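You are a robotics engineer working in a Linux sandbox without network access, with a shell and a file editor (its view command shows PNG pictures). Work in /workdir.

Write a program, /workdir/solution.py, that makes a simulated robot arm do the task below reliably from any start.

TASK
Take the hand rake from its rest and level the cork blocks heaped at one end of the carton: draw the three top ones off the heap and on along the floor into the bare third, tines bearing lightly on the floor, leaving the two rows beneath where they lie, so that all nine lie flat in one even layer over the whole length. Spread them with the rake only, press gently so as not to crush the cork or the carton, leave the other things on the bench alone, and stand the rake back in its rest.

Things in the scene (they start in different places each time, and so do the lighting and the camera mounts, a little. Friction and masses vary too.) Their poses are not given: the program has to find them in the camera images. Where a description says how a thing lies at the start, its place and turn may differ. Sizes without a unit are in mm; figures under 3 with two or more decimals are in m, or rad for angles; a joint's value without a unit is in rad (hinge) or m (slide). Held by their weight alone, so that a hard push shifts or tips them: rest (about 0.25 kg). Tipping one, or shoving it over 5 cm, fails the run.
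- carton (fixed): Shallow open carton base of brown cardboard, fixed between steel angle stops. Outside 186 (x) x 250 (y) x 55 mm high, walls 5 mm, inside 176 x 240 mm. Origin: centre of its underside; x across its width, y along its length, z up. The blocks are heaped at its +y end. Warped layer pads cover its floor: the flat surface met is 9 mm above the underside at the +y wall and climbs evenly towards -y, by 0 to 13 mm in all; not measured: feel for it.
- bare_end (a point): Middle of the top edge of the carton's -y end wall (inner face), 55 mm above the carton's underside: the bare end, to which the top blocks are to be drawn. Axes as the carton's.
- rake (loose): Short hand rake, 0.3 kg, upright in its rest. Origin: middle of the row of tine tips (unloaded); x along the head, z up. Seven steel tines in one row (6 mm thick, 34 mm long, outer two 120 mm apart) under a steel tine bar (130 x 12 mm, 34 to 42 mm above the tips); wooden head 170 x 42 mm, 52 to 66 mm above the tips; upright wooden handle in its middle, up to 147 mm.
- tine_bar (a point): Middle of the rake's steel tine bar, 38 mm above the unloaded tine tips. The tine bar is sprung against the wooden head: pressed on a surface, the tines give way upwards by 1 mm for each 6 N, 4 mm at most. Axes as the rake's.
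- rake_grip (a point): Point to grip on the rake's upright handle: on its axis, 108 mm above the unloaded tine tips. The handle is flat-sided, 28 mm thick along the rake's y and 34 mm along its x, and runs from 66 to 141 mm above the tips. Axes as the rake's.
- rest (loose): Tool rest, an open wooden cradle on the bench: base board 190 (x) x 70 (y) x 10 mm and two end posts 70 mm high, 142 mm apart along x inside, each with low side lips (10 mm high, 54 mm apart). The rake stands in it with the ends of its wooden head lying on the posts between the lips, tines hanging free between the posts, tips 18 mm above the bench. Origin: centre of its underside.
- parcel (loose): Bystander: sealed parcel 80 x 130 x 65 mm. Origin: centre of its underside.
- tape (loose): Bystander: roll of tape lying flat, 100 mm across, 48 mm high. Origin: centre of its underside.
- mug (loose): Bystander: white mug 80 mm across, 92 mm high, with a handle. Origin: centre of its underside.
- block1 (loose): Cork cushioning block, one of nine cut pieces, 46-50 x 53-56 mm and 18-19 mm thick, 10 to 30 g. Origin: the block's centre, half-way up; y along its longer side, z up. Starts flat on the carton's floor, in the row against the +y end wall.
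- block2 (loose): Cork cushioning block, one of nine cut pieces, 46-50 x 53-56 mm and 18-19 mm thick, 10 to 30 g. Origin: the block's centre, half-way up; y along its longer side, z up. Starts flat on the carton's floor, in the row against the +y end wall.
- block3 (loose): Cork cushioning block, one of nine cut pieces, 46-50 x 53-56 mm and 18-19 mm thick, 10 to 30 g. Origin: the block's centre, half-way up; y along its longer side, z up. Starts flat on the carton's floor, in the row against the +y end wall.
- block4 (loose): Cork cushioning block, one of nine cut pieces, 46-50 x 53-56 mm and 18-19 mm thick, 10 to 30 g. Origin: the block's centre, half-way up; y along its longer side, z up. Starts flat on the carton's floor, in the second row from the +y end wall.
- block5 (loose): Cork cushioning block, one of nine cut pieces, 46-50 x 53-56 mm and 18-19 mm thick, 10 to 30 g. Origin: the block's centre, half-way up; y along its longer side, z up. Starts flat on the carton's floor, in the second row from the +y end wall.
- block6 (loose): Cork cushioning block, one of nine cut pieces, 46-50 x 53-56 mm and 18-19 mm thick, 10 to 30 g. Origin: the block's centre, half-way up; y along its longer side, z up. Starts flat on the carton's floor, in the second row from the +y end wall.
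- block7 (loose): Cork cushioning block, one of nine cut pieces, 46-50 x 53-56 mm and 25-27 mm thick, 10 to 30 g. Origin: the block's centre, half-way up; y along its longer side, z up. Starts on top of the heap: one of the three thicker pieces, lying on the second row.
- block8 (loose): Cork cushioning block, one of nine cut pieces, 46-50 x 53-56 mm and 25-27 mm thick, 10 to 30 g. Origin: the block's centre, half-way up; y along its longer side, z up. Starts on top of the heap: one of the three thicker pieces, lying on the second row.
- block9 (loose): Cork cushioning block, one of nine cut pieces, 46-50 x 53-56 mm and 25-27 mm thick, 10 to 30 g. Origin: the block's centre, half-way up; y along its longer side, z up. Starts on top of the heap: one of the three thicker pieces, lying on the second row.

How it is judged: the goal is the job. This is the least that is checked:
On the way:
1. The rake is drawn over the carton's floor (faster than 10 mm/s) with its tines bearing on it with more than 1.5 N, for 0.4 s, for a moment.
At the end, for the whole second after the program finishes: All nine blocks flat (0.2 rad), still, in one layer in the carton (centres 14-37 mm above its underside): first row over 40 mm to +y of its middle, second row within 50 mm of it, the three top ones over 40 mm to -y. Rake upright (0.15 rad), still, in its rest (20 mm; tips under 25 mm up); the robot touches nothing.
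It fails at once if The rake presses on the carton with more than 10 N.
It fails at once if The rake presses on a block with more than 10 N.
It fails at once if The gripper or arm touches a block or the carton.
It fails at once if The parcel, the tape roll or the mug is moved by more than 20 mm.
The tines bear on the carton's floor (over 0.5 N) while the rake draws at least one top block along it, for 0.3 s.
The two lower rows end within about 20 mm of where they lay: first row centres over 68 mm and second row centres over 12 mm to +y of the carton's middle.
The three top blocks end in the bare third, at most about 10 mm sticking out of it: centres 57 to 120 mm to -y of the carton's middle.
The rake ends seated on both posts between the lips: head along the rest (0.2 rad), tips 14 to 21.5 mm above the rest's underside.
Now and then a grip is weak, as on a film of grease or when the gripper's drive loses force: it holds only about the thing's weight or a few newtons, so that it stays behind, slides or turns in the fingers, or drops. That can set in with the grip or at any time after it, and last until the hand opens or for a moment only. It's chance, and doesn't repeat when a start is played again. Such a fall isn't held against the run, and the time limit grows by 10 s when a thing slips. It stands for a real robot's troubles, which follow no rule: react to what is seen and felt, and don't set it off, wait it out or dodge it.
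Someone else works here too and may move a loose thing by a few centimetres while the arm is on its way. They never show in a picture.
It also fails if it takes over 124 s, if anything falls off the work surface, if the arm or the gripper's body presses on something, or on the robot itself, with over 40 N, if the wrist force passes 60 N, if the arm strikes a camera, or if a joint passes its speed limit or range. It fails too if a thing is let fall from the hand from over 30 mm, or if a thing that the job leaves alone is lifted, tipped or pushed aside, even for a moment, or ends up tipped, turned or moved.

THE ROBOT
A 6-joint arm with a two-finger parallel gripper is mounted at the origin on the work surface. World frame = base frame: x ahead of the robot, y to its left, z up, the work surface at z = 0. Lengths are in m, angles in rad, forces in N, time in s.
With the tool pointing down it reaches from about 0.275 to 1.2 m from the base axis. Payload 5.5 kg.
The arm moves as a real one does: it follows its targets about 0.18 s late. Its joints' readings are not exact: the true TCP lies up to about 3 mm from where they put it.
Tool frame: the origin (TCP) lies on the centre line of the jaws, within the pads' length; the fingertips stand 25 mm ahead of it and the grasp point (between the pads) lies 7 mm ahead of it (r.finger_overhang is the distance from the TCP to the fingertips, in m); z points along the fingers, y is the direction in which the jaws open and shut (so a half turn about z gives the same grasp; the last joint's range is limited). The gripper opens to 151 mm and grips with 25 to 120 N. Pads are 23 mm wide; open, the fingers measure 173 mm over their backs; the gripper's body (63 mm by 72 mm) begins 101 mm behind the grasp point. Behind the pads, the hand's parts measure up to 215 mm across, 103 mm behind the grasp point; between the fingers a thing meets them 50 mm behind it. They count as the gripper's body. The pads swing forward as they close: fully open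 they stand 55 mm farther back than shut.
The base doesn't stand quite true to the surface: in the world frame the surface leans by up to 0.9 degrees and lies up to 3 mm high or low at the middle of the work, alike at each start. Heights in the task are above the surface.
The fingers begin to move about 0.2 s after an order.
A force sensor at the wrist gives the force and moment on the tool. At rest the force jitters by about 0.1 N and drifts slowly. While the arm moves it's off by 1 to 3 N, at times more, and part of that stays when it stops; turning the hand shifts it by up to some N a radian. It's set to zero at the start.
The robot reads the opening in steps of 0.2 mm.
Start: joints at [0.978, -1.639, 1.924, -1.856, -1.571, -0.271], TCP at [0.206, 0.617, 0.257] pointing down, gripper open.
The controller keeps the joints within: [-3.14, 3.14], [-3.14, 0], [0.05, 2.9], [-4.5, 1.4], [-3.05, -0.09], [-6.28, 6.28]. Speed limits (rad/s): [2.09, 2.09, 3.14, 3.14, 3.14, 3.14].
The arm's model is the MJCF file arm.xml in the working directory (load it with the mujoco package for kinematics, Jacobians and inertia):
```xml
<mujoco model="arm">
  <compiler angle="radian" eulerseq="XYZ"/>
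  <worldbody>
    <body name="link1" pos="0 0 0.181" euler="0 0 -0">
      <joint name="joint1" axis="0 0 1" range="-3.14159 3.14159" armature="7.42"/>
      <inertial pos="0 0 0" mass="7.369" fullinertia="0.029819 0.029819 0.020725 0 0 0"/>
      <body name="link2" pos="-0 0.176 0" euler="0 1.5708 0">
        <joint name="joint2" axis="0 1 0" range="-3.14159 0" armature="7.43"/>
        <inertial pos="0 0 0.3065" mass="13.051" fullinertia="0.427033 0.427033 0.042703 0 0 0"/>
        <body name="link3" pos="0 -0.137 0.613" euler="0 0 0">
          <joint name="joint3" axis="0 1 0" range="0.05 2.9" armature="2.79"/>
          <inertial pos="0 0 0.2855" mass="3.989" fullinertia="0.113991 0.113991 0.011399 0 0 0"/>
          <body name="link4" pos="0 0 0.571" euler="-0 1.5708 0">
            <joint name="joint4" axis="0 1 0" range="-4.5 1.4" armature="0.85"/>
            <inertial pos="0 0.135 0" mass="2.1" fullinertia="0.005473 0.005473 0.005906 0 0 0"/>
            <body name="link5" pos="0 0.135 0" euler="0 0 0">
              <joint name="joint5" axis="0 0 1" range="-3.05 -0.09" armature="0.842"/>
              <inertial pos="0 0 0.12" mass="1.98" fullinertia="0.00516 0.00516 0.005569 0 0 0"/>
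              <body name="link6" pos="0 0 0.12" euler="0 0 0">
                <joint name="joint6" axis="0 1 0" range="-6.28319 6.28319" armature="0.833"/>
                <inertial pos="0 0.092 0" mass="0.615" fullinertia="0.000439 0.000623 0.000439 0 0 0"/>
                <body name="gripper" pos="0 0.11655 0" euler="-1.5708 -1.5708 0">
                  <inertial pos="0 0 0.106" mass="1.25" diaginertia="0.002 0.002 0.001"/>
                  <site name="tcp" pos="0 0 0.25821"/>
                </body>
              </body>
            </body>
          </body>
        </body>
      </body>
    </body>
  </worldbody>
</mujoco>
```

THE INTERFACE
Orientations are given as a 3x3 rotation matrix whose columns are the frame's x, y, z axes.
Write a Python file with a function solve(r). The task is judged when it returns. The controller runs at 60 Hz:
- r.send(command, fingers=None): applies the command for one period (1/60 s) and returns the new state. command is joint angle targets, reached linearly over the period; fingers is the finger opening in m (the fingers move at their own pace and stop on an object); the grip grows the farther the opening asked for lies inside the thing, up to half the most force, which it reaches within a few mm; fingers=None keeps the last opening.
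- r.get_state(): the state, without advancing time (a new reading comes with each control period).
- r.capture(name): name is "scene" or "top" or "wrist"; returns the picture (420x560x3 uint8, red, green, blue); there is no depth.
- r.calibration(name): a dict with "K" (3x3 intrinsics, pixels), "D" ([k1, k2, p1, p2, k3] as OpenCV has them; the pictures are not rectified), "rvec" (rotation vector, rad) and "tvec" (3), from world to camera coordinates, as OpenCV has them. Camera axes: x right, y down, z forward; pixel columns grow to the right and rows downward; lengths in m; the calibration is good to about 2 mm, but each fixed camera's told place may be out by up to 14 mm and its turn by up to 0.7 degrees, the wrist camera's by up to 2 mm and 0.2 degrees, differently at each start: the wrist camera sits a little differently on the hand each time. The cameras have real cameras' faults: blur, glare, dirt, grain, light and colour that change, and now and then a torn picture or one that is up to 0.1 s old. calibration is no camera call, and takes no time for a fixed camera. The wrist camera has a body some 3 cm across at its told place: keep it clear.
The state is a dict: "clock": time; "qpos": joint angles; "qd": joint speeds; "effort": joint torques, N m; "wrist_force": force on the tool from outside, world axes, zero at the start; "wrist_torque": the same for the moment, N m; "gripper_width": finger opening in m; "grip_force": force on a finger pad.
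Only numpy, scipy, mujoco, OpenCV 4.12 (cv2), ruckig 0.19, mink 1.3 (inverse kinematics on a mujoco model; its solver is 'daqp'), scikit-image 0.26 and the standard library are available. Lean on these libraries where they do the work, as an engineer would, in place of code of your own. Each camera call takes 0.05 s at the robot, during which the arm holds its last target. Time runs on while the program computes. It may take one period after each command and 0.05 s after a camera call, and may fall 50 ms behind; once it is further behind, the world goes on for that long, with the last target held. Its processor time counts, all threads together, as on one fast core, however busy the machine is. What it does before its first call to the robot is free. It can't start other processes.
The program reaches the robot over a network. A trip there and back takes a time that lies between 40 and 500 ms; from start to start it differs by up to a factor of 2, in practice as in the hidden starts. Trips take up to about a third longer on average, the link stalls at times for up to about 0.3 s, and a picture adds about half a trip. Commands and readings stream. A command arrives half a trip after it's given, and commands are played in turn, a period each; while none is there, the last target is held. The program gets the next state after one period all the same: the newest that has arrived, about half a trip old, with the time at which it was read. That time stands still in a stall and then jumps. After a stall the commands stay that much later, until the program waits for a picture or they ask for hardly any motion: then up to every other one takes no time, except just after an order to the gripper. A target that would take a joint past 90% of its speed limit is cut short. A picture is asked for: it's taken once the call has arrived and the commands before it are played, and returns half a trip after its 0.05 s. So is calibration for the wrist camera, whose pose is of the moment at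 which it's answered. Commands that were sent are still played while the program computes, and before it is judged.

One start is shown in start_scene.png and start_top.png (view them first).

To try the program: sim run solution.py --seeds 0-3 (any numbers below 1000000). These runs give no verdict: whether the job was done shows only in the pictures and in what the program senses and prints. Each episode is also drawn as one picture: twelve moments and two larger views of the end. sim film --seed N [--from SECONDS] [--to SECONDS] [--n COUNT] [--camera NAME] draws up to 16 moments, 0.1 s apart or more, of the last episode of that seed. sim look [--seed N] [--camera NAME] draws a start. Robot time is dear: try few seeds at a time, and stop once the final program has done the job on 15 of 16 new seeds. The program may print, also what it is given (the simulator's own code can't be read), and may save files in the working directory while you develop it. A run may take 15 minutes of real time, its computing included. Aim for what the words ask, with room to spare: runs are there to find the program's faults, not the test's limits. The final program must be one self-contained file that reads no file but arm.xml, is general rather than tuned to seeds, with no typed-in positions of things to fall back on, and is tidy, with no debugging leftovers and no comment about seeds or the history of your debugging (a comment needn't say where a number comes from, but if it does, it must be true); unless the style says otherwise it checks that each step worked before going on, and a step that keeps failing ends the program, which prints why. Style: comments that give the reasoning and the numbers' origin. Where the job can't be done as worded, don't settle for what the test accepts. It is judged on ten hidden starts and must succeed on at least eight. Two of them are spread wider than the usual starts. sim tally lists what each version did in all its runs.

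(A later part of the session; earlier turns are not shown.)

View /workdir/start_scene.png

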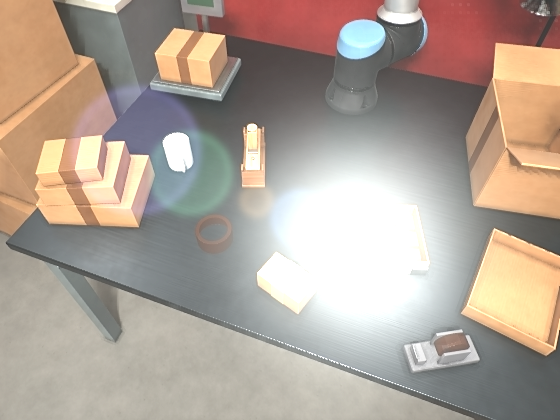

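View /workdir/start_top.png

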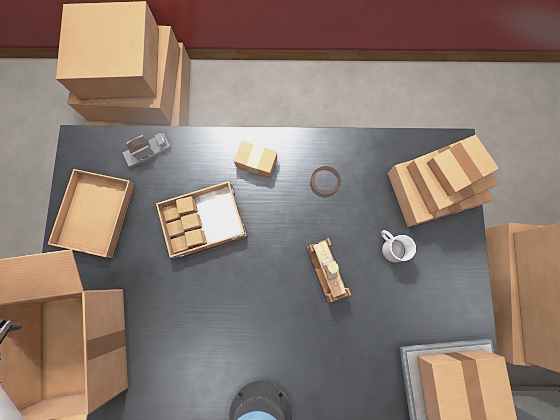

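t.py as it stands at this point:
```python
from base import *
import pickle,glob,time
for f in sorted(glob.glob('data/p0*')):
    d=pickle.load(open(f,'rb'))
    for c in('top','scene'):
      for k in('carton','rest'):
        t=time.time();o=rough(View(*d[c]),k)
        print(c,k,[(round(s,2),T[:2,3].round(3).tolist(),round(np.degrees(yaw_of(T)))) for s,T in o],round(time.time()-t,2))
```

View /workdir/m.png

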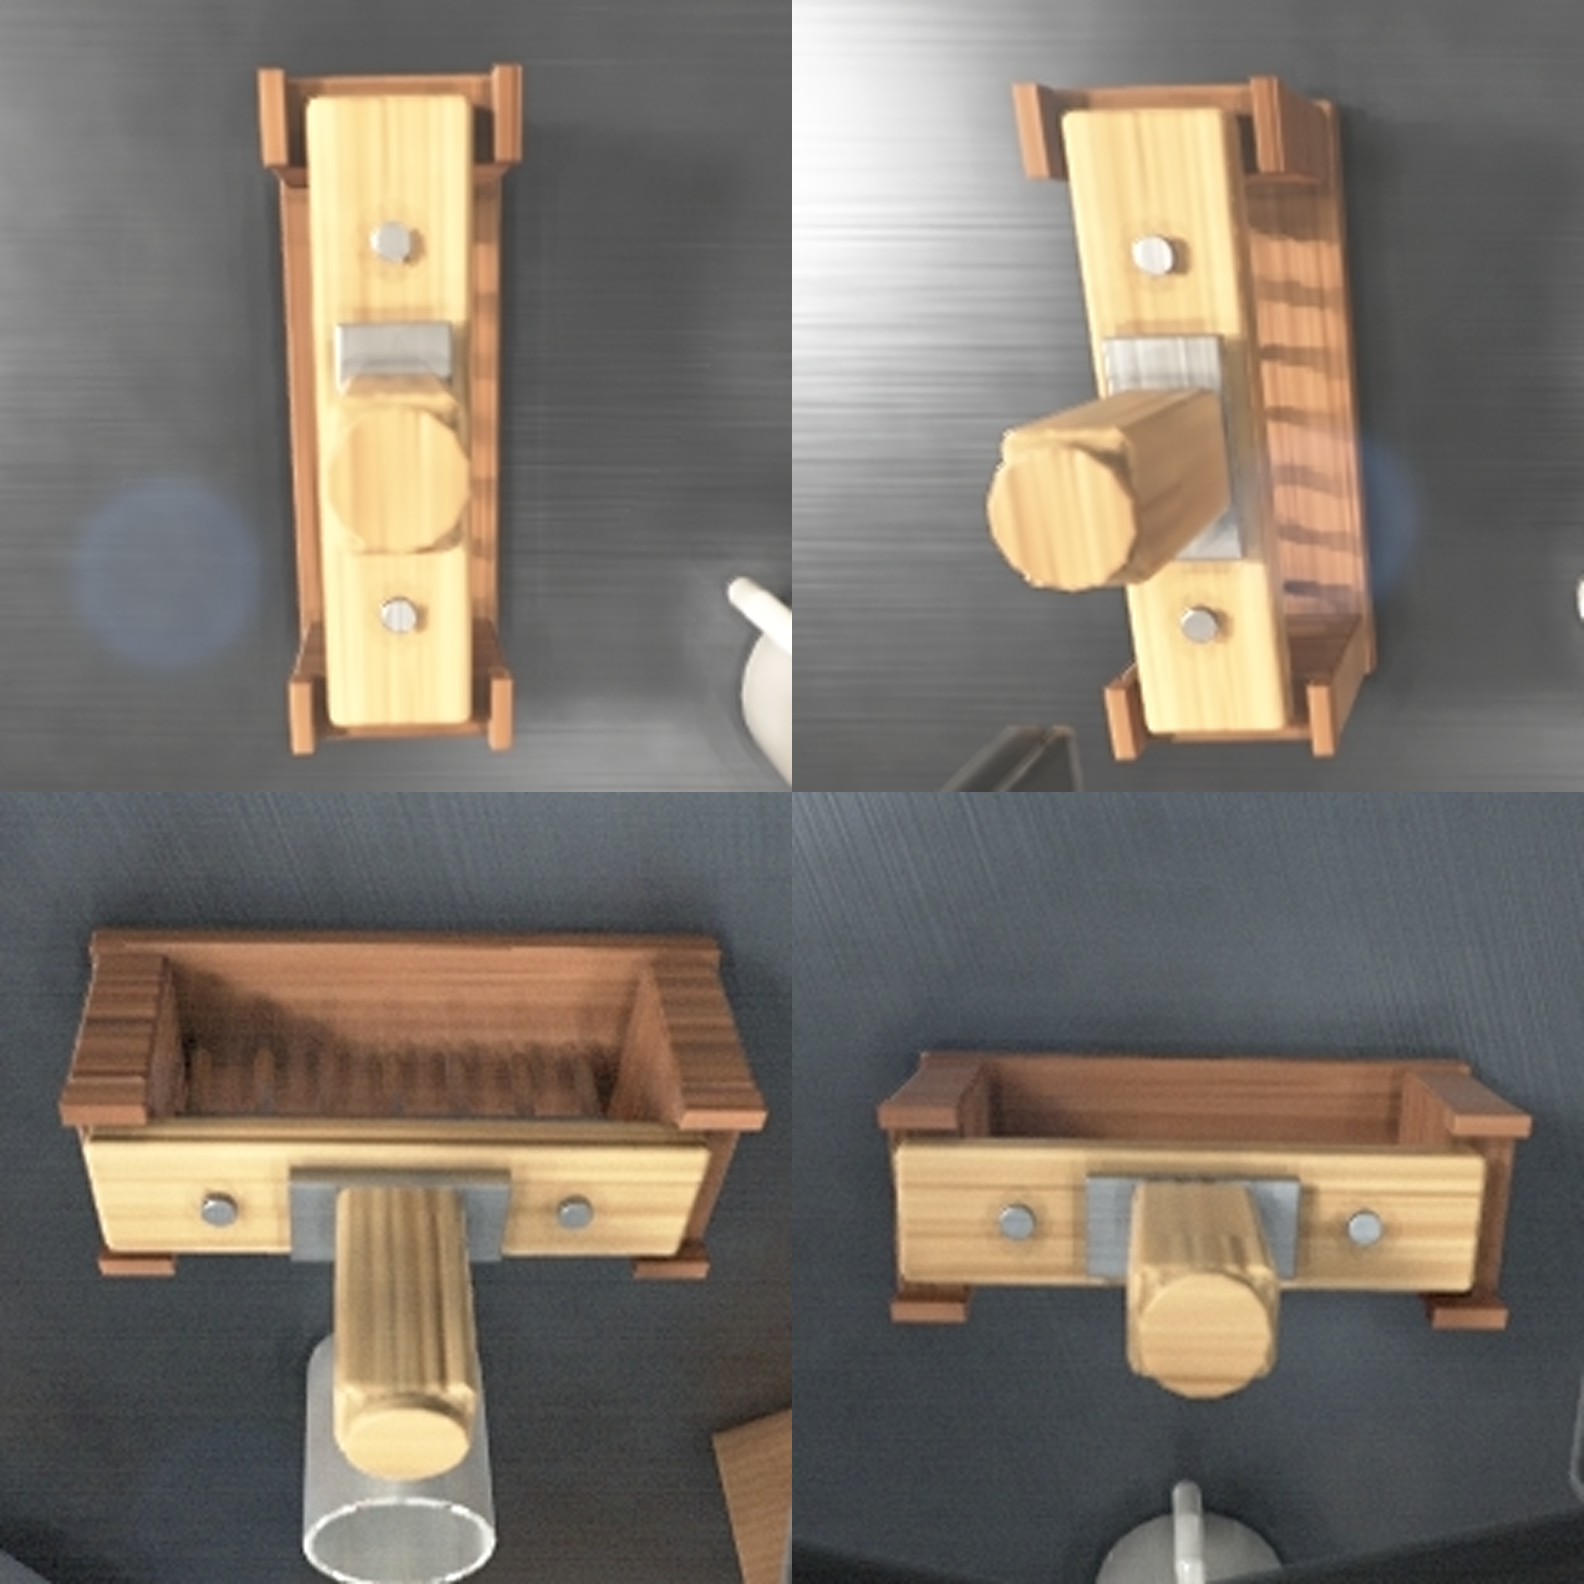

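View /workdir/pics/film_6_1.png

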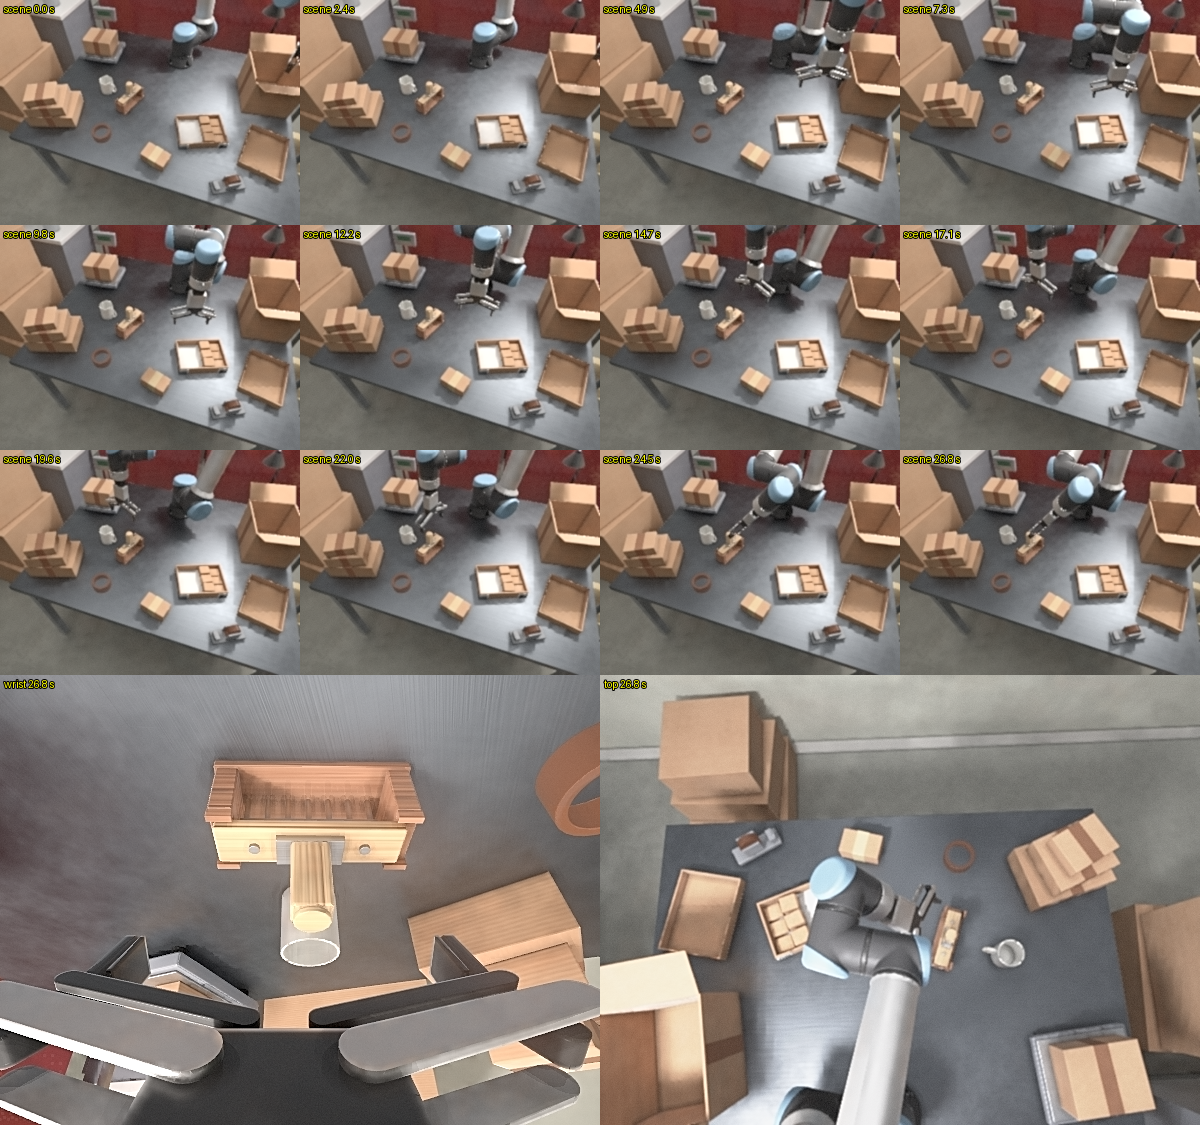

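```bash
cd /workdir; cat > vis.py <<'E'
import itertools

import cv2
import mujoco
import numpy as np

cv2.setNumThreads(1)    # processor time is charged for all threads together

MM = 1e-3
DT = 1 / 60             # control period
inv = np.linalg.inv


# ---------------------------------------------------------------- geometry

def pose(p=(0, 0, 0), turn=(0, 0, 0)):
    """4x4 pose from a position (m) and a rotation vector."""
    T = np.eye(4)
    T[:3, :3] = cv2.Rodrigues(np.array(turn, float))[0]
    T[:3, 3] = p
    return T


def shift(x=0, y=0, z=0, yaw=0):
    """Pose from millimetres, the unit in which the task gives the sizes."""
    return pose(np.array([x, y, z]) * MM, (0, 0, yaw))


def place_mm(T):
    return T[:3, 3] / MM


def turn_of(T):
    return cv2.Rodrigues(T[:3, :3].copy())[0].ravel()


def yaw_of(T):
    return np.arctan2(T[1, 0], T[0, 0])


def tilt_of(T):
    return np.arccos(np.clip(T[2, 2], -1, 1))


def apply(T, points):
    return points @ T[:3, :3].T + T[:3, 3]


class Shape:
    """A thing made of boxes (x0, x1, y0, y1, z0, z1 in mm), with points along their edges."""

    def __init__(self, drawn, solid, spacing, keep=None):
        self.solid = np.array(solid, float).reshape(-1, 3, 2) * MM
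        points, along = [], []
        for box in np.array(drawn, float).reshape(-1, 3, 2):
            for axis in range(3):
                low, high = box[axis]
                count = int(round((high - low) / spacing))
                steps = [np.unique(side) for side in box]
                steps[axis] = low + (high - low) * (np.arange(count) + 0.5) / max(count, 1)
                for point in itertools.product(*steps):
                    if keep is None or keep(*point):
                        points.append(point)
                        along.append(np.eye(3)[axis])
        self.points, self.along = np.array(points) * MM, np.array(along)

    def hides(self, T, points, eye):
        """Which world points this thing, at pose T, hides from the eye (slab test)."""
        start = apply(inv(T), points)
        ray = apply(inv(T), eye) - start + 1e-9
        hidden = np.zeros(len(points), bool)
        for box in self.solid:
            # Shrunk a hair, so that a box does not hide its own front edges.
            a, b = (box[:, 0] + 0.05 * MM - start) / ray, (box[:, 1] - 0.05 * MM - start) / ray
            hidden |= np.maximum(np.minimum(a, b).max(1), 0) < np.maximum(a, b).min(1)
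        return hidden


REST_BOXES = ([(-95, 95, -35, 35, 0, 10)]
              + [(x, x + 24, -30, 30, 10, 70) for x in (-95, 71)]
              + [(x, x + 24, y, y + 6, 70, 80) for x in (-95, 71) for y in (-33, 27)])
REST = Shape(REST_BOXES, REST_BOXES, 4)
HEAD, PLATE, HANDLE = (-85, 85, -21, 21, 52, 66), (-30, 30, -15, 15, 68, 68), (-17, 17, -14, 14, 66, 141)
RAKE = Shape([HEAD, PLATE], [HEAD, (-18, 18, -16, 16, 66, 148)], 3)
CARTON = Shape([(-93, 93, -125, 125, 55, 55), (-88, 88, -120, 120, 55, 55)], [], 5)


class View:
    """One picture with its camera model."""

    def __init__(self, picture, calibration, last_row=None):
        self.picture = picture
        self.K, self.D = calibration["K"], calibration["D"]
        self.from_world = pose(np.ravel(calibration["tvec"]), calibration["rvec"])
        self.eye = inv(self.from_world)[:3, 3]
        self.last_row = last_row or picture.shape[0]
        self.covers = []        # (shape, pose) of things known to be in the way
        smooth = cv2.GaussianBlur(picture.astype(np.float32), (0, 0), 0.7)
        gx, gy = (cv2.Scharr(smooth, -1, *order, scale=1 / 32) for order in ((1, 0), (0, 1)))
        self.tensor = np.dstack([(gx * gx).mean(2), (gx * gy).mean(2), (gy * gy).mean(2)])

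    def project(self, points):
        c = apply(self.from_world, points)
        x, y = np.moveaxis(c[..., :2] / np.maximum(c[..., 2:], MM), -1, 0)
        k1, k2, p1, p2, k3 = self.D
        r2 = np.minimum(x * x + y * y, 1.3)     # the polynomial folds back outside the picture
        gain = 1 + r2 * (k1 + r2 * (k2 + r2 * k3))
        u = x * gain + 2 * p1 * x * y + p2 * (r2 + 2 * x * x)
        v = y * gain + 2 * p2 * x * y + p1 * (r2 + 2 * y * y)
        return np.stack([u, v], -1) * np.diag(self.K)[:2] + self.K[:2, 2]

    def sees(self, points, covers=()):
        u, v = self.project(points).T
        seen = (u > 3) & (u < self.picture.shape[1] - 4) & (v > 3) & (v < self.last_row - 4)
        for shape, T in [*self.covers, *covers]:
            seen &= ~shape.hides(T, points, self.eye)
        return seen

    def outline(self, shape, T, covers=()):
        """A shape's visible edge points (own frame) and the edges' normals in the picture."""
        seen = self.sees(apply(T, shape.points), [(shape, T), *covers])
        points, along = shape.points[seen], shape.along[seen]
        tangent = self.project(apply(T, points + along * MM)) - self.project(apply(T, points))
        length = np.linalg.norm(tangent, axis=1)
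        broadside = length > 0.4 * length.max(initial=0)    # edges seen end-on say little
        return points[broadside], (tangent[:, ::-1] * (1, -1))[broadside] / length[broadside, None]

    def contrast(self, pixels, normals):
        """Colour change (grey levels per pixel) across the given directions."""
        J = cv2.remap(self.tensor, pixels.astype(np.float32), None, cv2.INTER_LINEAR)
        nx, ny = normals.T.astype(np.float32)
        return np.sqrt(np.maximum(J[..., 0] * nx * nx + 2 * J[..., 1] * nx * ny + J[..., 2] * ny * ny, 0))


def search(shape, T, view, reach, turn, covers=(), step=1.5):
    """Best overlay of a shape on the picture within +-reach mm and +-turn rad of pose T."""
    offsets = np.arange(-reach, reach + 0.01, step) * MM
    grid = np.array(list(itertools.product(offsets, offsets)), np.float32)
    radius = np.linalg.norm(shape.points[:, :2], axis=1).max() / MM
    best, found = -1, T
    for yaw in np.linspace(-turn, turn, 2 * int(turn * radius / step / 1.3) + 1):
        trial = T @ shift(yaw=yaw)
        points, normals = view.outline(shape, trial, covers)
        if len(points) < 10:
            continue
        thin = max(len(points) // 120, 1)
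        points, normals = points[::thin], normals[::thin]
        pixels = view.project(apply(trial, points))
        slope = np.array([view.project(apply(trial, points + axis * MM)) - pixels for axis in np.eye(3)[:2]]) / MM
        moved = pixels.astype(np.float32) + np.tensordot(grid, slope.astype(np.float32), 1)
        contrast = view.contrast(moved, normals)
        score = (contrast / (contrast + 8)).mean(1)     # saturating: many edges beat a few strong ones
        if score.max() > best:
            best, found = score.max(), trial @ pose((*grid[score.argmax()], 0))
    return found


def fit(shape, T, views, spread, covers=(), reaches=(3, 2.5, 2, 1.5)):
    prior, spread = T, np.array(spread) * (MM, MM, MM, 1, 1, 1)
    for reach in reaches:
        steps = np.arange(-reach - 1, reach + 1.01, 0.5)
        rows, misses, weights = [], [], []
        for view in views:
            points, normals = view.outline(shape, T, covers)
            if not len(points):
                continue
            pixels = view.project(apply(T, points))
            c = view.contrast(pixels + steps[:, None, None] * normals, normals)
            peak = (c[2:-2] >= c[1:-3]) & (c[2:-2] >= c[3:-1])
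            at = (peak * c[2:-2] * np.exp(-0.5 * (steps[2:-2, None] / reach) ** 2)).argmax(0) + 2
            before, top, after = (c[at + k, np.arange(len(at))] for k in (-2, 0, 2))
            misses.append(steps[at] + np.clip((after - before) / (2 * (2 * top - before - after) + 1e-3), -0.6, 0.6))
            weights.append(peak.any(0) * np.clip((top - 2.5) / 6, 0, 1))
            rows.append(np.stack([((view.project(apply(T @ pose(e[:3], e[3:]), points)) - pixels) * normals).sum(1)
                                  for e in np.eye(6) * 1e-4], 1) / 1e-4)
        if not rows:
            return T, 0.0
        J, miss, weight = map(np.concatenate, (rows, misses, weights))
        w = weight / (1 + (miss / (reach / 2.5)) ** 2)
        off = inv(T) @ prior
        back = np.r_[off[:3, 3], turn_of(off)]
        step = np.linalg.solve(J.T @ (w[:, None] * J) + np.diag(spread ** -2.0), J.T @ (w * miss) + back / spread ** 2)
        T = T @ pose(step[:3], step[3:])
    return T, float(np.mean((weight > 0.2) & (abs(miss - J @ step) < 1)))
E
cat > dbg.py <<'E'
import cv2,numpy as np
def overlay(m,v,items,k=3,crop=None):
    im=cv2.resize(v.picture[...,::-1],None,fx=k,fy=k,interpolation=cv2.INTER_CUBIC);allp=[]
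    for n,(s,T) in enumerate(items):
        p,_=v.outline(s,T,items);px=(v.project(m.apply(T,p))+.5)*k-.5;allp.append(px)
        for u in px:cv2.circle(im,tuple(np.round(u).astype(int).tolist()),1,[(0,255,0),(255,0,0),(0,0,255)][n%3],-1)
    if crop:
        c=np.vstack(allp);c=(c.min(0)+c.max(0))/2;im=cv2.getRectSubPix(im,crop,tuple(map(float,c.round()+.5)))
    return im
def fmt(m,T):return np.r_[m.place_mm(T),np.degrees([T[2,0],T[2,1],m.yaw_of(T)])].round(2)
def sheet(I,n,f='m.png'):
    I=list(I)
    while len(I)%n:I.append(0*I[0])
    cv2.imwrite(f,np.vstack([np.hstack(I[k:k+n]) for k in range(0,len(I),n)]))
np.set_printoptions(suppress=True,linewidth=200,precision=2)
E
cat > t.py <<'E'
import vis as m,base,pickle,glob,time
from vis import *
from dbg import *
I=[]
for f in sorted(glob.glob('data/p1*')):
    s,l=pickle.load(open(f,'rb'));V=[View(x[1],x[2],240) for x in s]
    top=base.View(s[0][1],s[0][2]);C=base.rough(top,'carton')[0][1];S=base.rough(top,'rest')[0][1]
    t=time.time();C=search(CARTON,C,V[1],30,.1);print(time.time()-t)
    for vs in([1],[2],[3],[1,2],[2,3],[1,2,3]):
        T,q=fit(CARTON,C,[V[i] for i in vs],(9,9,4,.012,.012,.1));print('carton',vs,fmt(m,T),round(q,2))
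    t=time.time();K=search(RAKE,S@shift(z=18),V[5],36,.15);print(time.time()-t)
    S=search(REST,K@shift(z=-18),V[5],12,.1,[(RAKE,K)])
    for vs in([4],[5],[6],[7],[8],[4,5],[5,6],[4,5,6,7,8]):
        K1,q=fit(RAKE,K,[V[i] for i in vs],(9,9,4,.012,.012,.1));S1,q2=fit(REST,S,[V[i] for i in vs],(9,9,4,.012,.012,.1),[(RAKE,K1)]);print(vs,fmt(m,K1),round(q,2),fmt(m,S1),round(q2,2))
    I+=[overlay(m,V[i],[(REST,S1),(RAKE,K1)],3,(660,660)) for i in(4,5,8)]
sheet(I,3)
E
python t.py
```

View /workdir/m.png

```text
0.11296939849853516
carton [1] [541.12 223.03   4.35  -0.66   0.19 -19.12] 0.94
carton [2] [541.2  222.23   4.02  -0.75   0.13 -19.07] 1.0
carton [3] [539.14 223.47  -4.35  -0.16   0.8  -19.22] 0.69
carton [1, 2] [541.16 222.42   4.14  -0.73  -0.11 -19.05] 0.95
carton [2, 3] [541.   221.18   1.86   1.04  -1.52 -18.31] 0.58
carton [1, 2, 3] [540.92 221.51   2.35   0.35  -1.5  -18.48] 0.63
0.08294248580932617
[4] [ 602.9  -248.31   14.4    -0.32   -0.1     1.2 ] 0.81 [ 601.9  -247.82   -4.25   -0.07    0.62    1.22] 0.61
[5] [ 604.07 -247.2    15.96   -0.48    0.      1.03] 0.87 [ 603.12 -246.88   -1.25   -0.1     0.59    1.02] 0.77
[6] [ 605.15 -247.44   15.59    0.25   -1.34    0.89] 0.75 [ 602.28 -245.9    -2.     -0.19    0.67    1.06] 0.58
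[7] [ 604.8  -246.02   25.68   -0.09   -0.68    1.06] 0.57 [ 604.35 -248.61   -1.88   -0.02   -0.02    1.52] 0.61
[8] [ 605.08 -245.24   20.54   -0.74    0.65    0.81] 0.65 [ 603.97 -249.24   -1.75   -0.34    0.01    1.77] 0.45
[4, 5] [ 603.72 -247.88   15.88   -0.09   -0.53    1.08] 0.57 [ 602.35 -246.9    -1.61   -0.36    0.63    1.06] 0.7
[5, 6] [ 604.67 -248.06   17.79    0.     -1.1     1.06] 0.78 [ 602.84 -246.73    0.21   -0.06    0.69    1.  ] 0.66
[4, 5, 6, 7, 8] [ 604.76 -248.03   19.38   -0.11   -0.82    1.13] 0.6 [ 603.18 -247.07    1.18   -0.49    0.46    1.08] 0.5
0.35331034660339355
carton [1] [593.23 251.74   4.44  -0.37   0.25  20.41] 0.95
carton [2] [593.85 251.09   4.21  -0.28   0.58  20.32] 0.97
carton [3] [593.08 249.72  -1.39  -0.42   0.43  20.4 ] 0.62
carton [1, 2] [593.72 251.21   4.28  -0.27   0.05  20.41] 0.92
carton [2, 3] [594.22 249.92   1.56   0.88  -0.75  20.82] 0.58
carton [1, 2, 3] [594.17 250.41   2.62   0.58  -1.32  20.9 ] 0.66
0.21751832962036133
[4] [ 501.89 -193.8    16.85   -0.46    0.62  -19.26] 0.84 [ 505.95 -197.45   -2.67   -0.15    0.19  -18.94] 0.63
[5] [ 502.58 -194.22   15.45   -0.34    0.11  -19.27] 0.91 [ 508.51 -196.72    0.77   -0.22    0.41  -18.95] 0.78
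[6] [ 503.91 -194.02   17.07   -0.84   -0.17  -18.93] 0.78 [ 508.64 -196.27    0.47    0.1     0.32  -19.15] 0.64
[7] [ 503.12 -194.58   18.18   -0.63    0.33  -19.61] 0.48 [ 507.15 -200.73   -6.22    0.38   -1.12  -19.78] 0.39
[8] [ 502.71 -195.14   18.46   -0.02    0.05  -21.11] 0.46 [ 507.44 -197.93    0.27   -0.1    -0.06  -20.05] 0.44
[4, 5] [ 502.33 -193.38   17.06   -0.59    0.85  -19.28] 0.85 [ 507.86 -196.53    0.94   -0.1     0.41  -18.93] 0.62
[5, 6] [ 504.16 -194.65   18.96    0.01   -0.01  -19.15] 0.77 [ 508.49 -196.6     1.76   -0.42    0.4   -18.96] 0.71
[4, 5, 6, 7, 8] [ 504.52 -193.3    19.26    0.54    1.28  -19.24] 0.53 [ 508.07 -196.52    0.76    0.24    0.27  -19.03] 0.49
```

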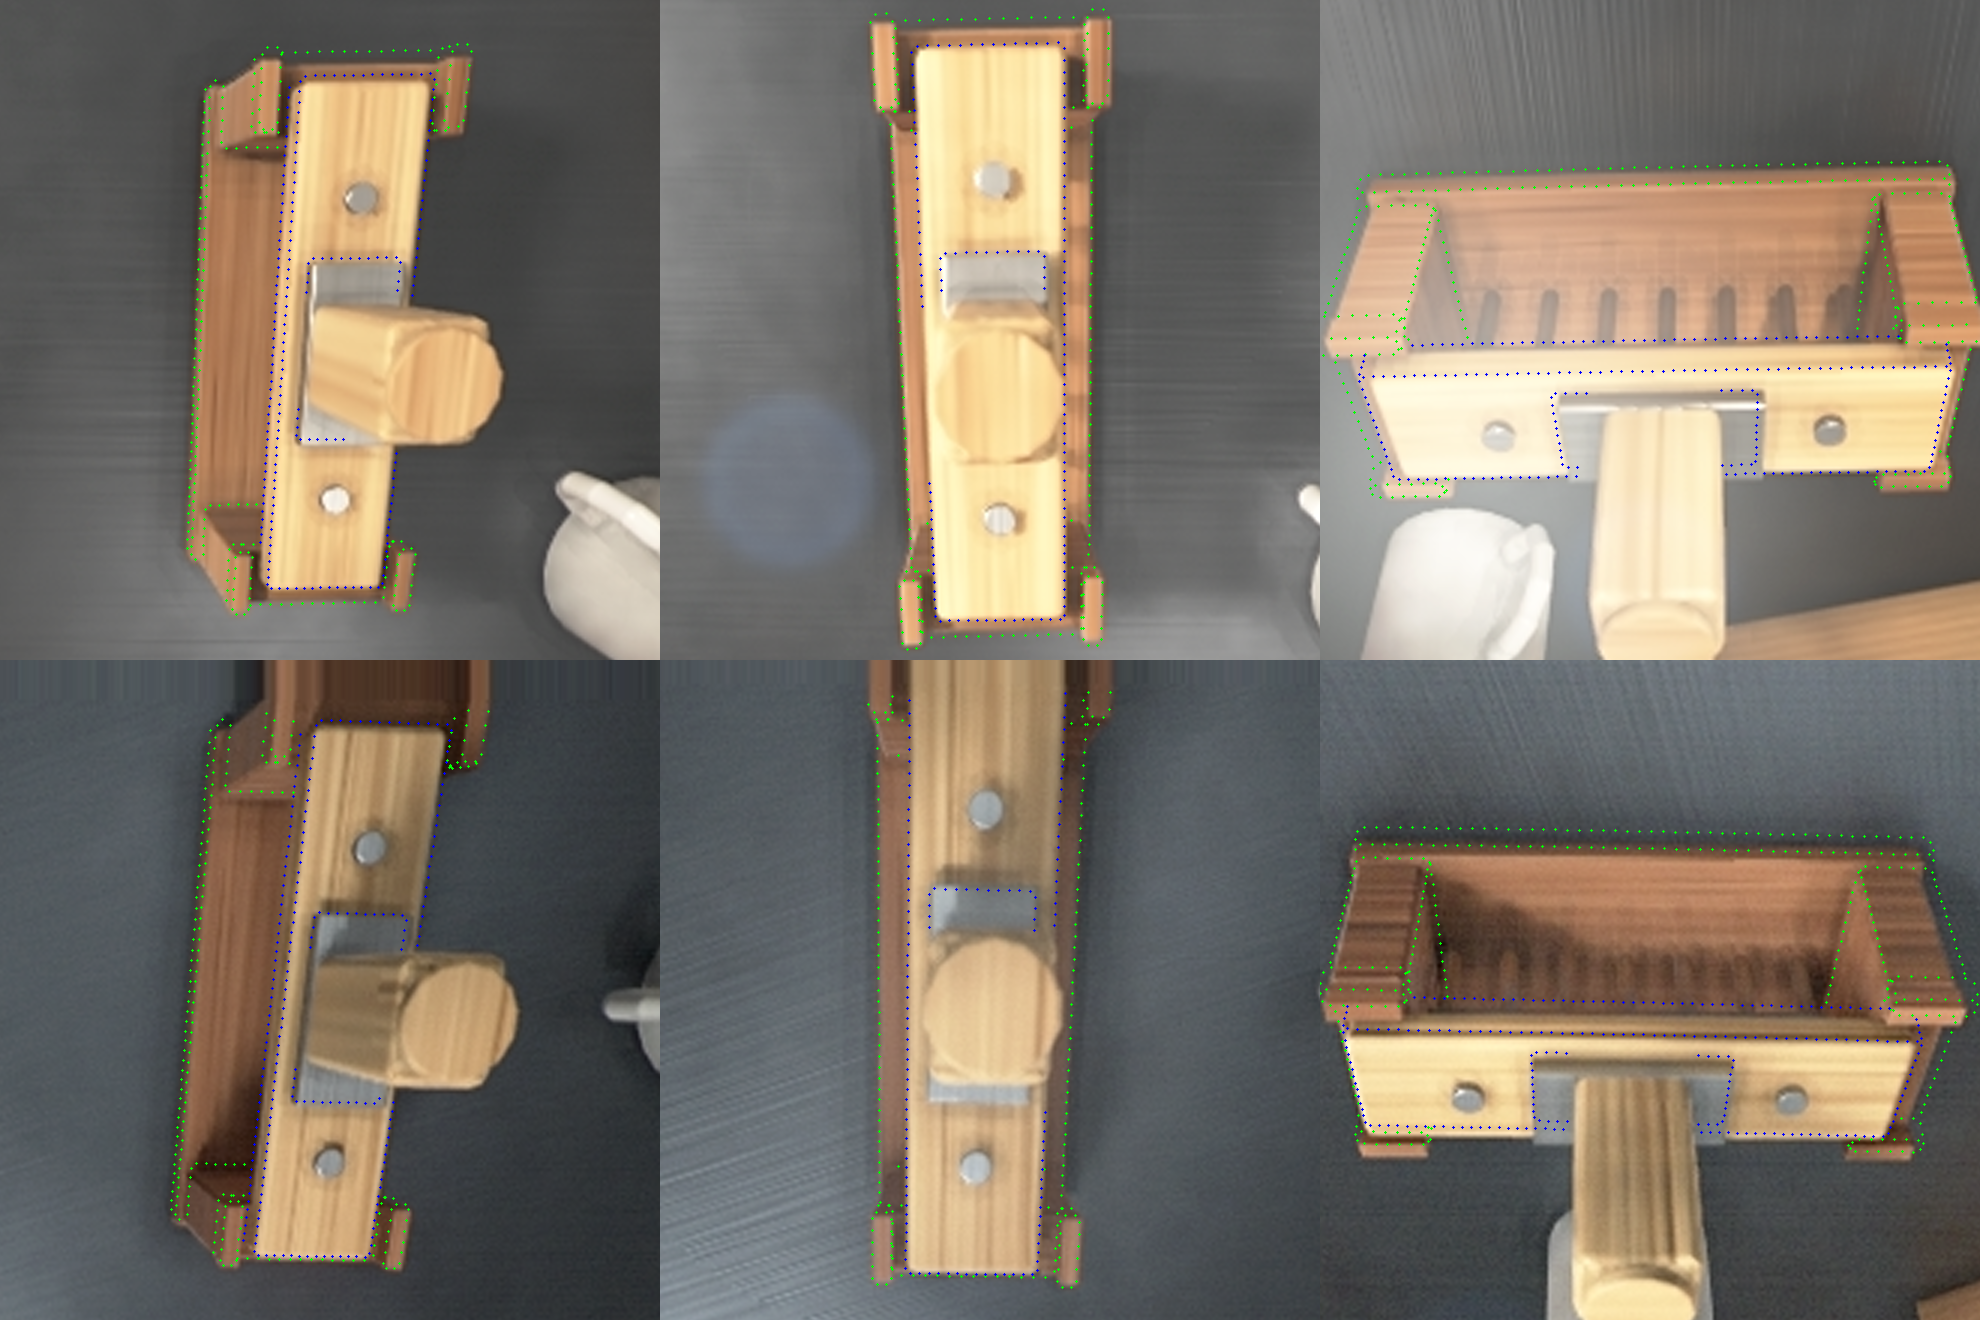

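```bash
cd /workdir; cat > t.py <<'E'
import vis as m,base,pickle,glob,time
from vis import *
from dbg import *
I=[]
for f in sorted(glob.glob('data/p1*')):
    s,l=pickle.load(open(f,'rb'));V=[View(x[1],x[2],240) for x in s]
    class R:get_state=lambda _:s[0][3]
    a=base.Arm(R())
    for x,v in zip(s[1:],V[1:]):print('cam in tool',fmt(m,inv(a.fk(x[3]['qpos']))@inv(v.from_world)))
    top=base.View(s[0][1],s[0][2]);C=base.rough(top,'carton')[0][1]
    C=search(CARTON,C,V[1],30,.1);C,q=fit(CARTON,C,V[1:3],(9,9,4,.012,.012,.1))
    for i in(1,2,3):
        T=search(CARTON,C,V[i],6,.01);T,q=fit(CARTON,T,[V[i]],(9,9,9,.03,.03,.1));print(i,fmt(m,T),q)
        for sh in([(-93, 93, -125, 125, 55, 55)],[(-88, 88, -120, 120, 55, 55)]):
            T1,q=fit(Shape(sh,[],3),T,[V[i]],(9,9,9,.03,.03,.1));print('   ',fmt(m,T1),q)
    I+=[overlay(m,V[i],[(CARTON,C)],3,(960,720)) for i in(2,3)]
sheet(I,2)
E
python t.py
```

View /workdir/m.png

```text
cam in tool [  87.58    3.62 -199.09   -0.03  -18.73   90.02]
cam in tool [  87.58    3.62 -199.09   -0.03  -18.73   90.02]
cam in tool [  87.58    3.62 -199.08   -0.03  -18.73   90.02]
cam in tool [  87.58    3.62 -199.09   -0.03  -18.73   90.02]
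cam in tool [  87.57    3.62 -199.08   -0.03  -18.73   90.02]
cam in tool [  87.58    3.62 -199.08   -0.03  -18.73   90.02]
cam in tool [  87.58    3.62 -199.09   -0.03  -18.73   90.02]
cam in tool [  87.58    3.62 -199.08   -0.03  -18.73   90.02]
1 [541.   223.08   4.34  -0.88   0.24 -19.12] 0.9470588235294117
    [540.86 223.02   5.08  -1.3    0.04 -19.01] 0.9793103448275862
    [540.92 223.54   2.69  -0.55   0.55 -19.24] 0.9532374100719424
2 [541.17 222.25   4.02  -0.83   0.15 -19.07] 0.9970588235294118
    [541.15 222.22   4.46  -1.02   0.16 -19.07] 1.0
    [541.13 222.46   3.29  -0.82   0.19 -19.06] 0.9928057553956835
3 [542.22 222.03   4.32  -0.89   0.1  -19.05] 0.9176470588235294
    [542.09 221.68   4.82  -1.04  -0.02 -19.04] 0.996551724137931
    [542.45 223.05   3.19  -0.9   -0.13 -19.07] 0.9784172661870504
cam in tool [  87.58    3.62 -199.09   -0.03  -18.73   90.02]
cam in tool [  87.58    3.62 -199.08   -0.03  -18.73   90.02]
cam in tool [  87.58    3.61 -199.08   -0.03  -18.73   90.02]
cam in tool [  87.58    3.61 -199.08   -0.03  -18.73   90.02]
cam in tool [  87.58    3.61 -199.09   -0.03  -18.73   90.02]
cam in tool [  87.58    3.61 -199.08   -0.03  -18.73   90.02]
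cam in tool [  87.58    3.62 -199.08   -0.03  -18.73   90.02]
cam in tool [  87.58    3.62 -199.08   -0.03  -18.73   90.02]
1 [593.15 251.8    4.53  -0.53   0.46  20.38] 0.9382352941176471
    [593.04 251.93   5.28  -0.9    0.8   20.3 ] 0.9862068965517241
    [593.13 251.99   3.27   0.55   0.78  20.23] 0.9028776978417267
2 [593.83 251.12   4.25  -0.32   0.77  20.29] 0.9656357388316151
    [593.8  251.18   4.7   -0.39   0.96  20.26] 1.0
    [593.85 251.09   3.73  -0.26   0.59  20.33] 0.9386973180076629
3 [594.62 251.44   4.56  -0.19   1.11  20.22] 0.8939929328621908
    [594.86 251.25   5.43  -0.24   0.77  20.27] 1.0
    [594.22 252.17   3.89  -0.62  -0.    20.43] 0.8928571428571429
```

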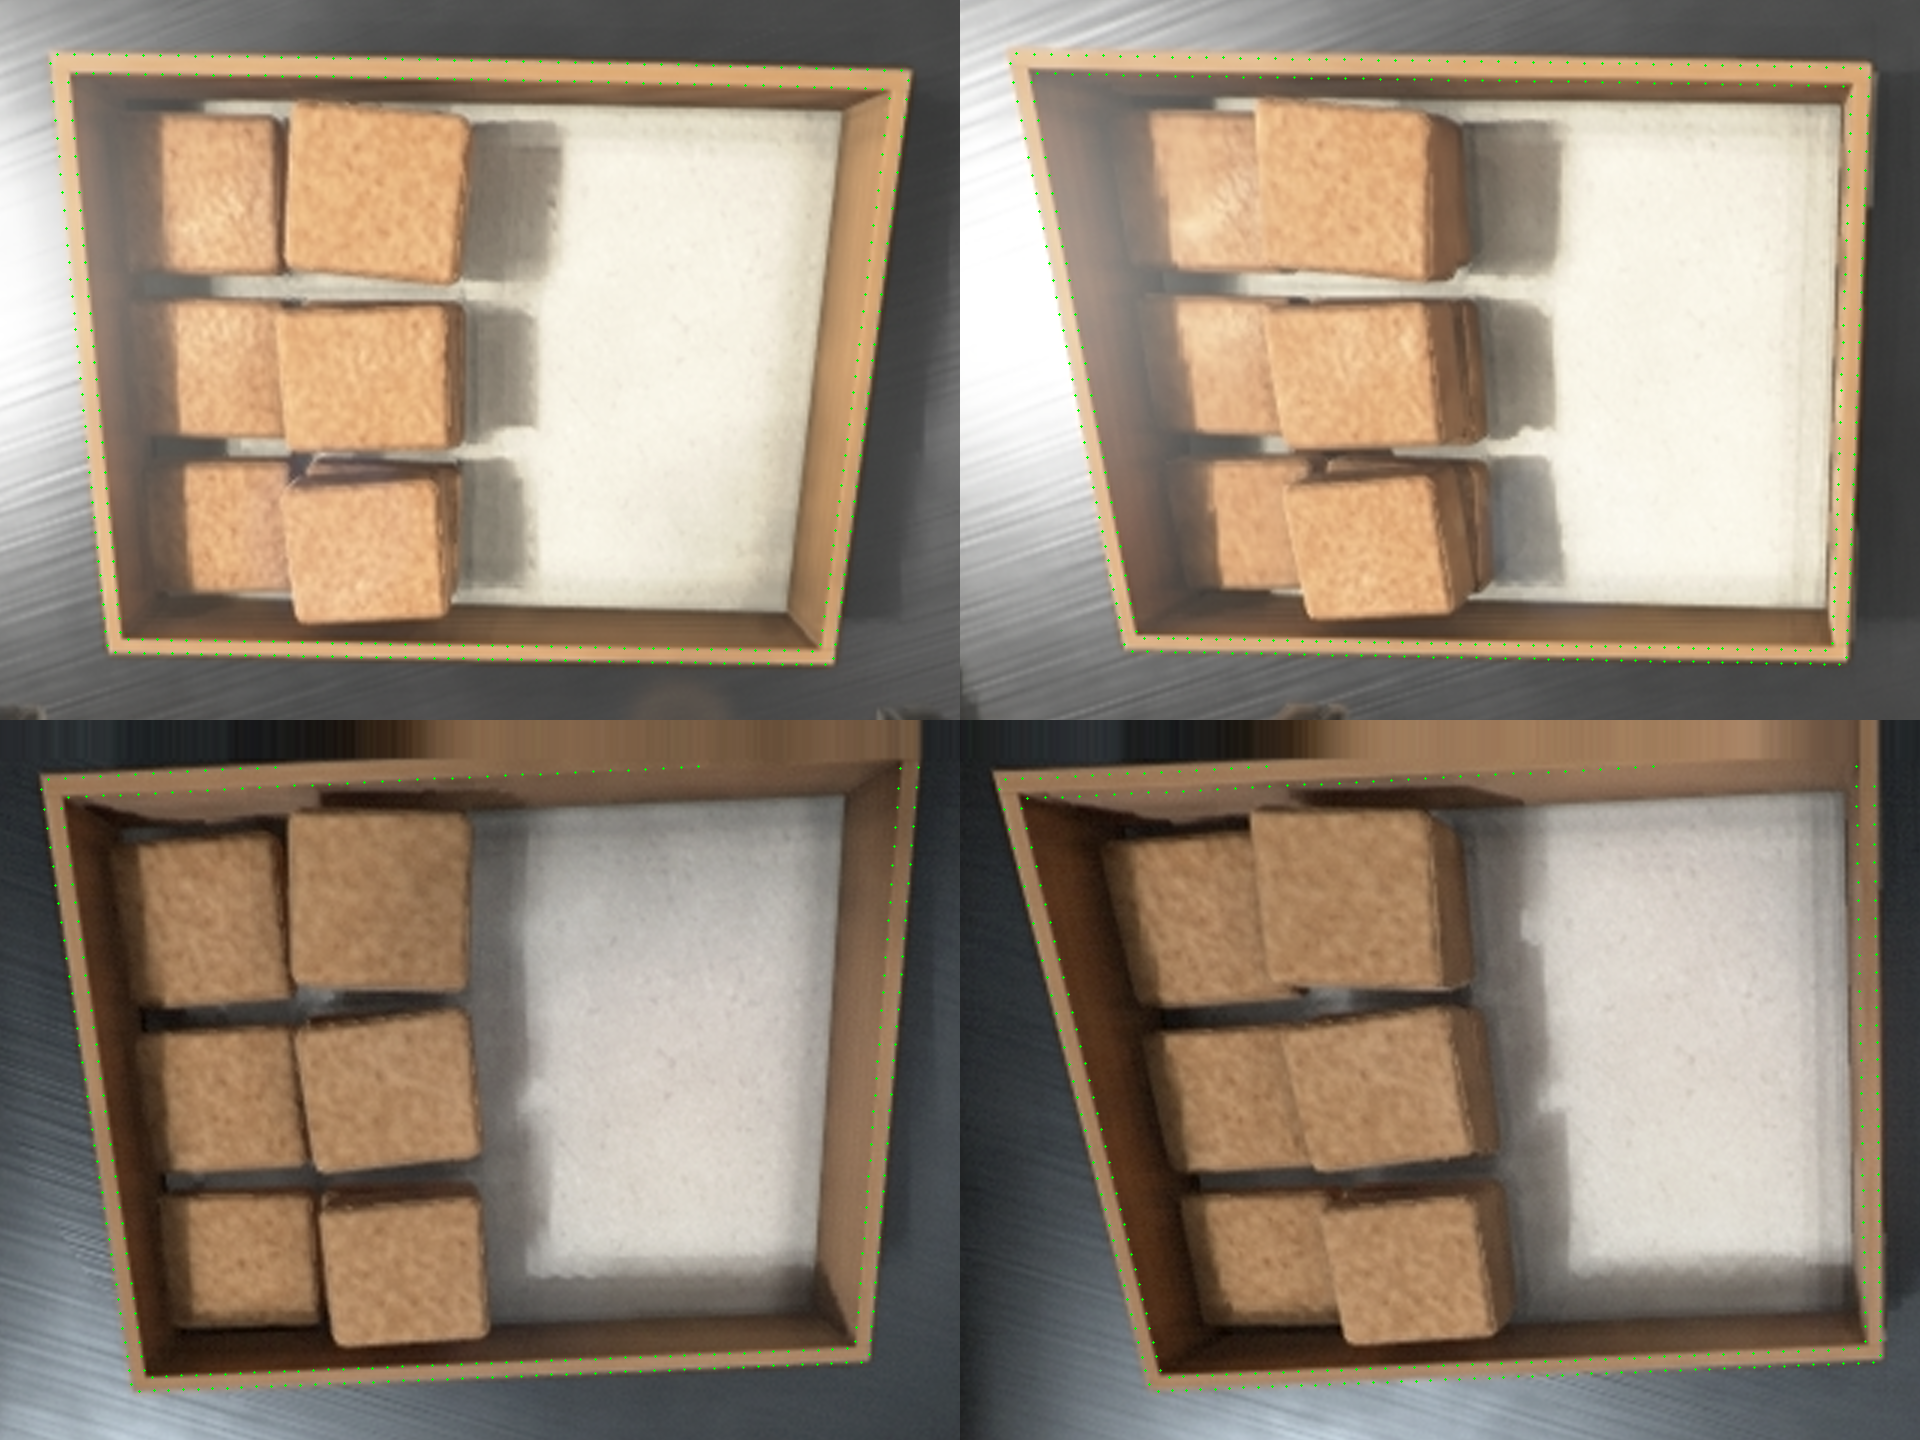

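```bash
cd /workdir; cat > t.py <<'E'
import vis as m,base,pickle,glob,time
from vis import *
from dbg import *
D=[]
for f in sorted(glob.glob('data/p1*')):
    s,l=pickle.load(open(f,'rb'));V=[View(x[1],x[2],240) for x in s]
    top=base.View(s[0][1],s[0][2]);S=base.rough(top,'rest')[0][1]
    K=search(RAKE,S@shift(z=19),V[5],36,.15);S=search(REST,K@shift(z=-18),V[5],12,.1,[(RAKE,K)]);D.append((V,K,S))
def rest(a,b,c,d,e,f):
    B=[(-95, 95, -35, 35, 0, 10)]+[(*sorted((s*71,s*a)),-b,b,10,70) for s in(1,-1)]+[(*sorted((s*c,s*d)),*sorted((t*27,t*e)),70,80) for s in(1,-1) for t in(1,-1)]
    return Shape(B,B,4)
def rake(a,b,c,d,e,f):
    H=(-a,a,-b,b,53,c);return Shape([H,(-d,d,-e,e,f,f)],[H,(-18, 18, -16, 16, 66, 148)],3)
def ev(sh,isrest,pr=False):
    Q=[]
    for V,K,S in D:
        for i in(4,5,6,7,8):
            cv=[(RAKE,K)] if isrest else []
            T=search(sh,S if isrest else K,V[i],4.5,0,cv);T,q=fit(sh,T,[V[i]],(9,9,4,.012,.012,.1),cv);Q.append(q)
            if pr:print(i,fmt(m,T),round(q,2))
    return np.mean(Q)
for mk,p,isr in((rest,[91,30,70,92,33,0],1),(rake,[84.5,20.5,65.5,30,15,69],0)):
    best=ev(mk(*p),isr)
    for st in(1,1,.5,.5):
        for k in range(6):
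            for sg in(1,-1):
                q=list(p);q[k]+=sg*st;e=ev(mk(*q),isr)
                if e>best+.002:best,p=e,q
    print(p,best);ev(mk(*p),isr,True)
try:
    import matplotlib;print('mpl')
except Exception as e:print(e)
print(l[::25,[0,1,4,3,6,7,8,9]]*[1,1e3,1e3,1e3,1e3,1,1,1])
E
python t.py
```

```text
[92.5, 32, 70.5, 92, 33, 0] 0.7482630890566766
4 [ 602.13 -246.64    2.41   -0.23    0.02    0.99] 0.73
5 [ 603.15 -246.92    1.41   -0.4     0.62    0.99] 0.92
6 [ 603.7  -246.52    1.59   -0.78    0.99    1.15] 0.65
7 [ 605.67 -248.23    2.26   -0.25    0.15    1.07] 0.78
8 [ 605.68 -247.7     1.96   -0.09   -0.14    1.23] 0.83
4 [ 505.44 -196.19    1.92   -0.06   -0.13  -18.83] 0.68
5 [ 506.3  -195.96    1.17   -0.12    0.45  -18.99] 0.81
6 [ 507.86 -196.4     3.21   -0.37    0.61  -19.04] 0.72
7 [ 505.79 -199.7     3.06   -0.27   -0.04  -18.93] 0.67
8 [ 505.37 -198.06    3.74   -0.28   -0.21  -18.96] 0.68
[84.5, 20.5, 64.5, 30, 14.5, 70] 0.8978838173221743
4 [ 603.32 -246.48   19.     -0.18    0.68    1.04] 0.96
5 [ 604.56 -247.09   20.04   -0.18    0.04    1.06] 0.97
6 [ 605.66 -248.86   20.97    0.19   -0.97    0.77] 0.81
7 [ 607.1  -248.65   19.25   -0.12    0.04    1.03] 0.84
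8 [ 606.94 -249.17   19.29    0.09   -0.44    1.45] 0.91
4 [ 502.08 -193.2    21.03   -0.61    0.22  -19.26] 0.91
5 [ 503.61 -194.46   21.75   -0.18    0.08  -19.28] 1.0
6 [ 504.44 -195.3    21.97   -0.01   -0.09  -19.32] 0.84
7 [ 501.84 -197.35   21.68   -0.85   -0.23  -19.37] 0.9
8 [ 501.22 -197.8    21.09   -0.66   -1.31  -19.42] 0.84
No module named 'matplotlib'
[[  0.42 205.59 205.59 257.01 257.01  -0.02   0.08  -0.12]
 [  1.29 205.59 205.59 303.5  257.01  -0.01   0.2    0.14]
 [  1.69 205.64 205.5  337.01 274.81  -0.21  -0.11  -1.18]
 [  2.12 220.4  205.77 336.74 332.21  -0.1    0.47   0.94]
 [  2.54 278.65 211.76 335.66 336.83  -0.53   0.85   0.06]
 [  2.95 374.17 249.52 333.89 336.23  -1.66   0.27   0.22]
 [  3.38 476.84 330.89 332.   334.79  -0.7   -0.23  -0.65]
 [  3.79 552.53 433.73 330.6  332.86   0.88   0.09   0.07]
 [  4.21 583.07 523.55 330.04 331.17   0.55  -0.8    0.03]
 [  4.62 585.   573.79 330.   330.18   0.85  -0.53   0.13]
 [  6.04 584.76 585.   329.41 330.    -0.49   0.05   0.14]
 [  6.47 559.8  584.99 268.18 329.98  -0.51   0.2    0.13]
 [  6.88 529.21 573.26 193.12 300.39   0.13   0.14   0.42]
 [  7.29 527.94 538.74 190.   215.79  -0.84  -1.26  -1.28]
 [  8.72 529.55 527.94 190.   190.    -0.25   0.01   0.14]
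 [  9.12 552.64 528.07 190.   190.    -0.81   0.51   0.32]
 [  9.57 558.84 544.26 190.   190.02  -0.39   0.52   0.57]
 [ 11.07 558.82 558.84 190.01 190.    -0.3   -0.1    0.04]
 [ 11.51 538.44 558.84 202.17 190.    -0.29  -0.06   0.03]
 [ 11.88 490.49 553.52 230.77 193.12  -0.6    1.74   0.51]
 [ 12.33 475.02 511.47 240.   219.04   0.27  -1.04  -0.13]
 [ 12.72 475.02 479.12 240.   237.89  -1.64  -1.45   0.88]
 [ 14.18 466.59 475.02 230.91 240.    -0.77   0.25   0.08]
 [ 14.62 440.83 472.14 203.13 236.86  -0.53   0.96   0.21]
 [ 15.05 437.94 450.24 200.   212.73  -0.89  -0.15   0.06]
 [ 16.52 437.78 437.94 199.87 200.    -0.92   0.2   -0.25]
 [ 16.91 429.91 437.93 193.24 200.    -0.94   0.19  -0.21]
 [ 17.32 426.06 434.91 190.   197.3   -0.85   0.46  -0.98]
 [ 17.77 426.06 426.75 190.   190.48  -1.19  -0.67  -0.08]
 [ 19.26 428.6  426.06 190.37 190.01  -0.91  -0.03  -0.04]
 [ 19.67 442.59 426.76 192.4  190.1   -1.5   -0.01   0.13]
 [ 20.09 465.26 435.94 195.69 191.43  -1.2    0.3   -0.47]
 [ 20.51 485.56 455.62 198.63 194.29   0.15   0.31   0.37]
 [ 20.92 494.48 477.5  199.92 197.47  -0.65  -0.91  -0.44]
 [ 21.33 495.   491.74 200.   199.53   0.25   0.33  -0.04]
 [ 22.81 495.12 495.   200.   199.99   0.16   0.17   0.09]
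 [ 23.23 501.27 495.   200.   200.     0.12  -0.04   0.06]
 [ 23.64 504.27 496.86 200.   198.59  -0.95  -0.69   0.32]
 [ 24.06 504.27 502.93 200.   198.89   0.46   1.72  -0.71]]
```

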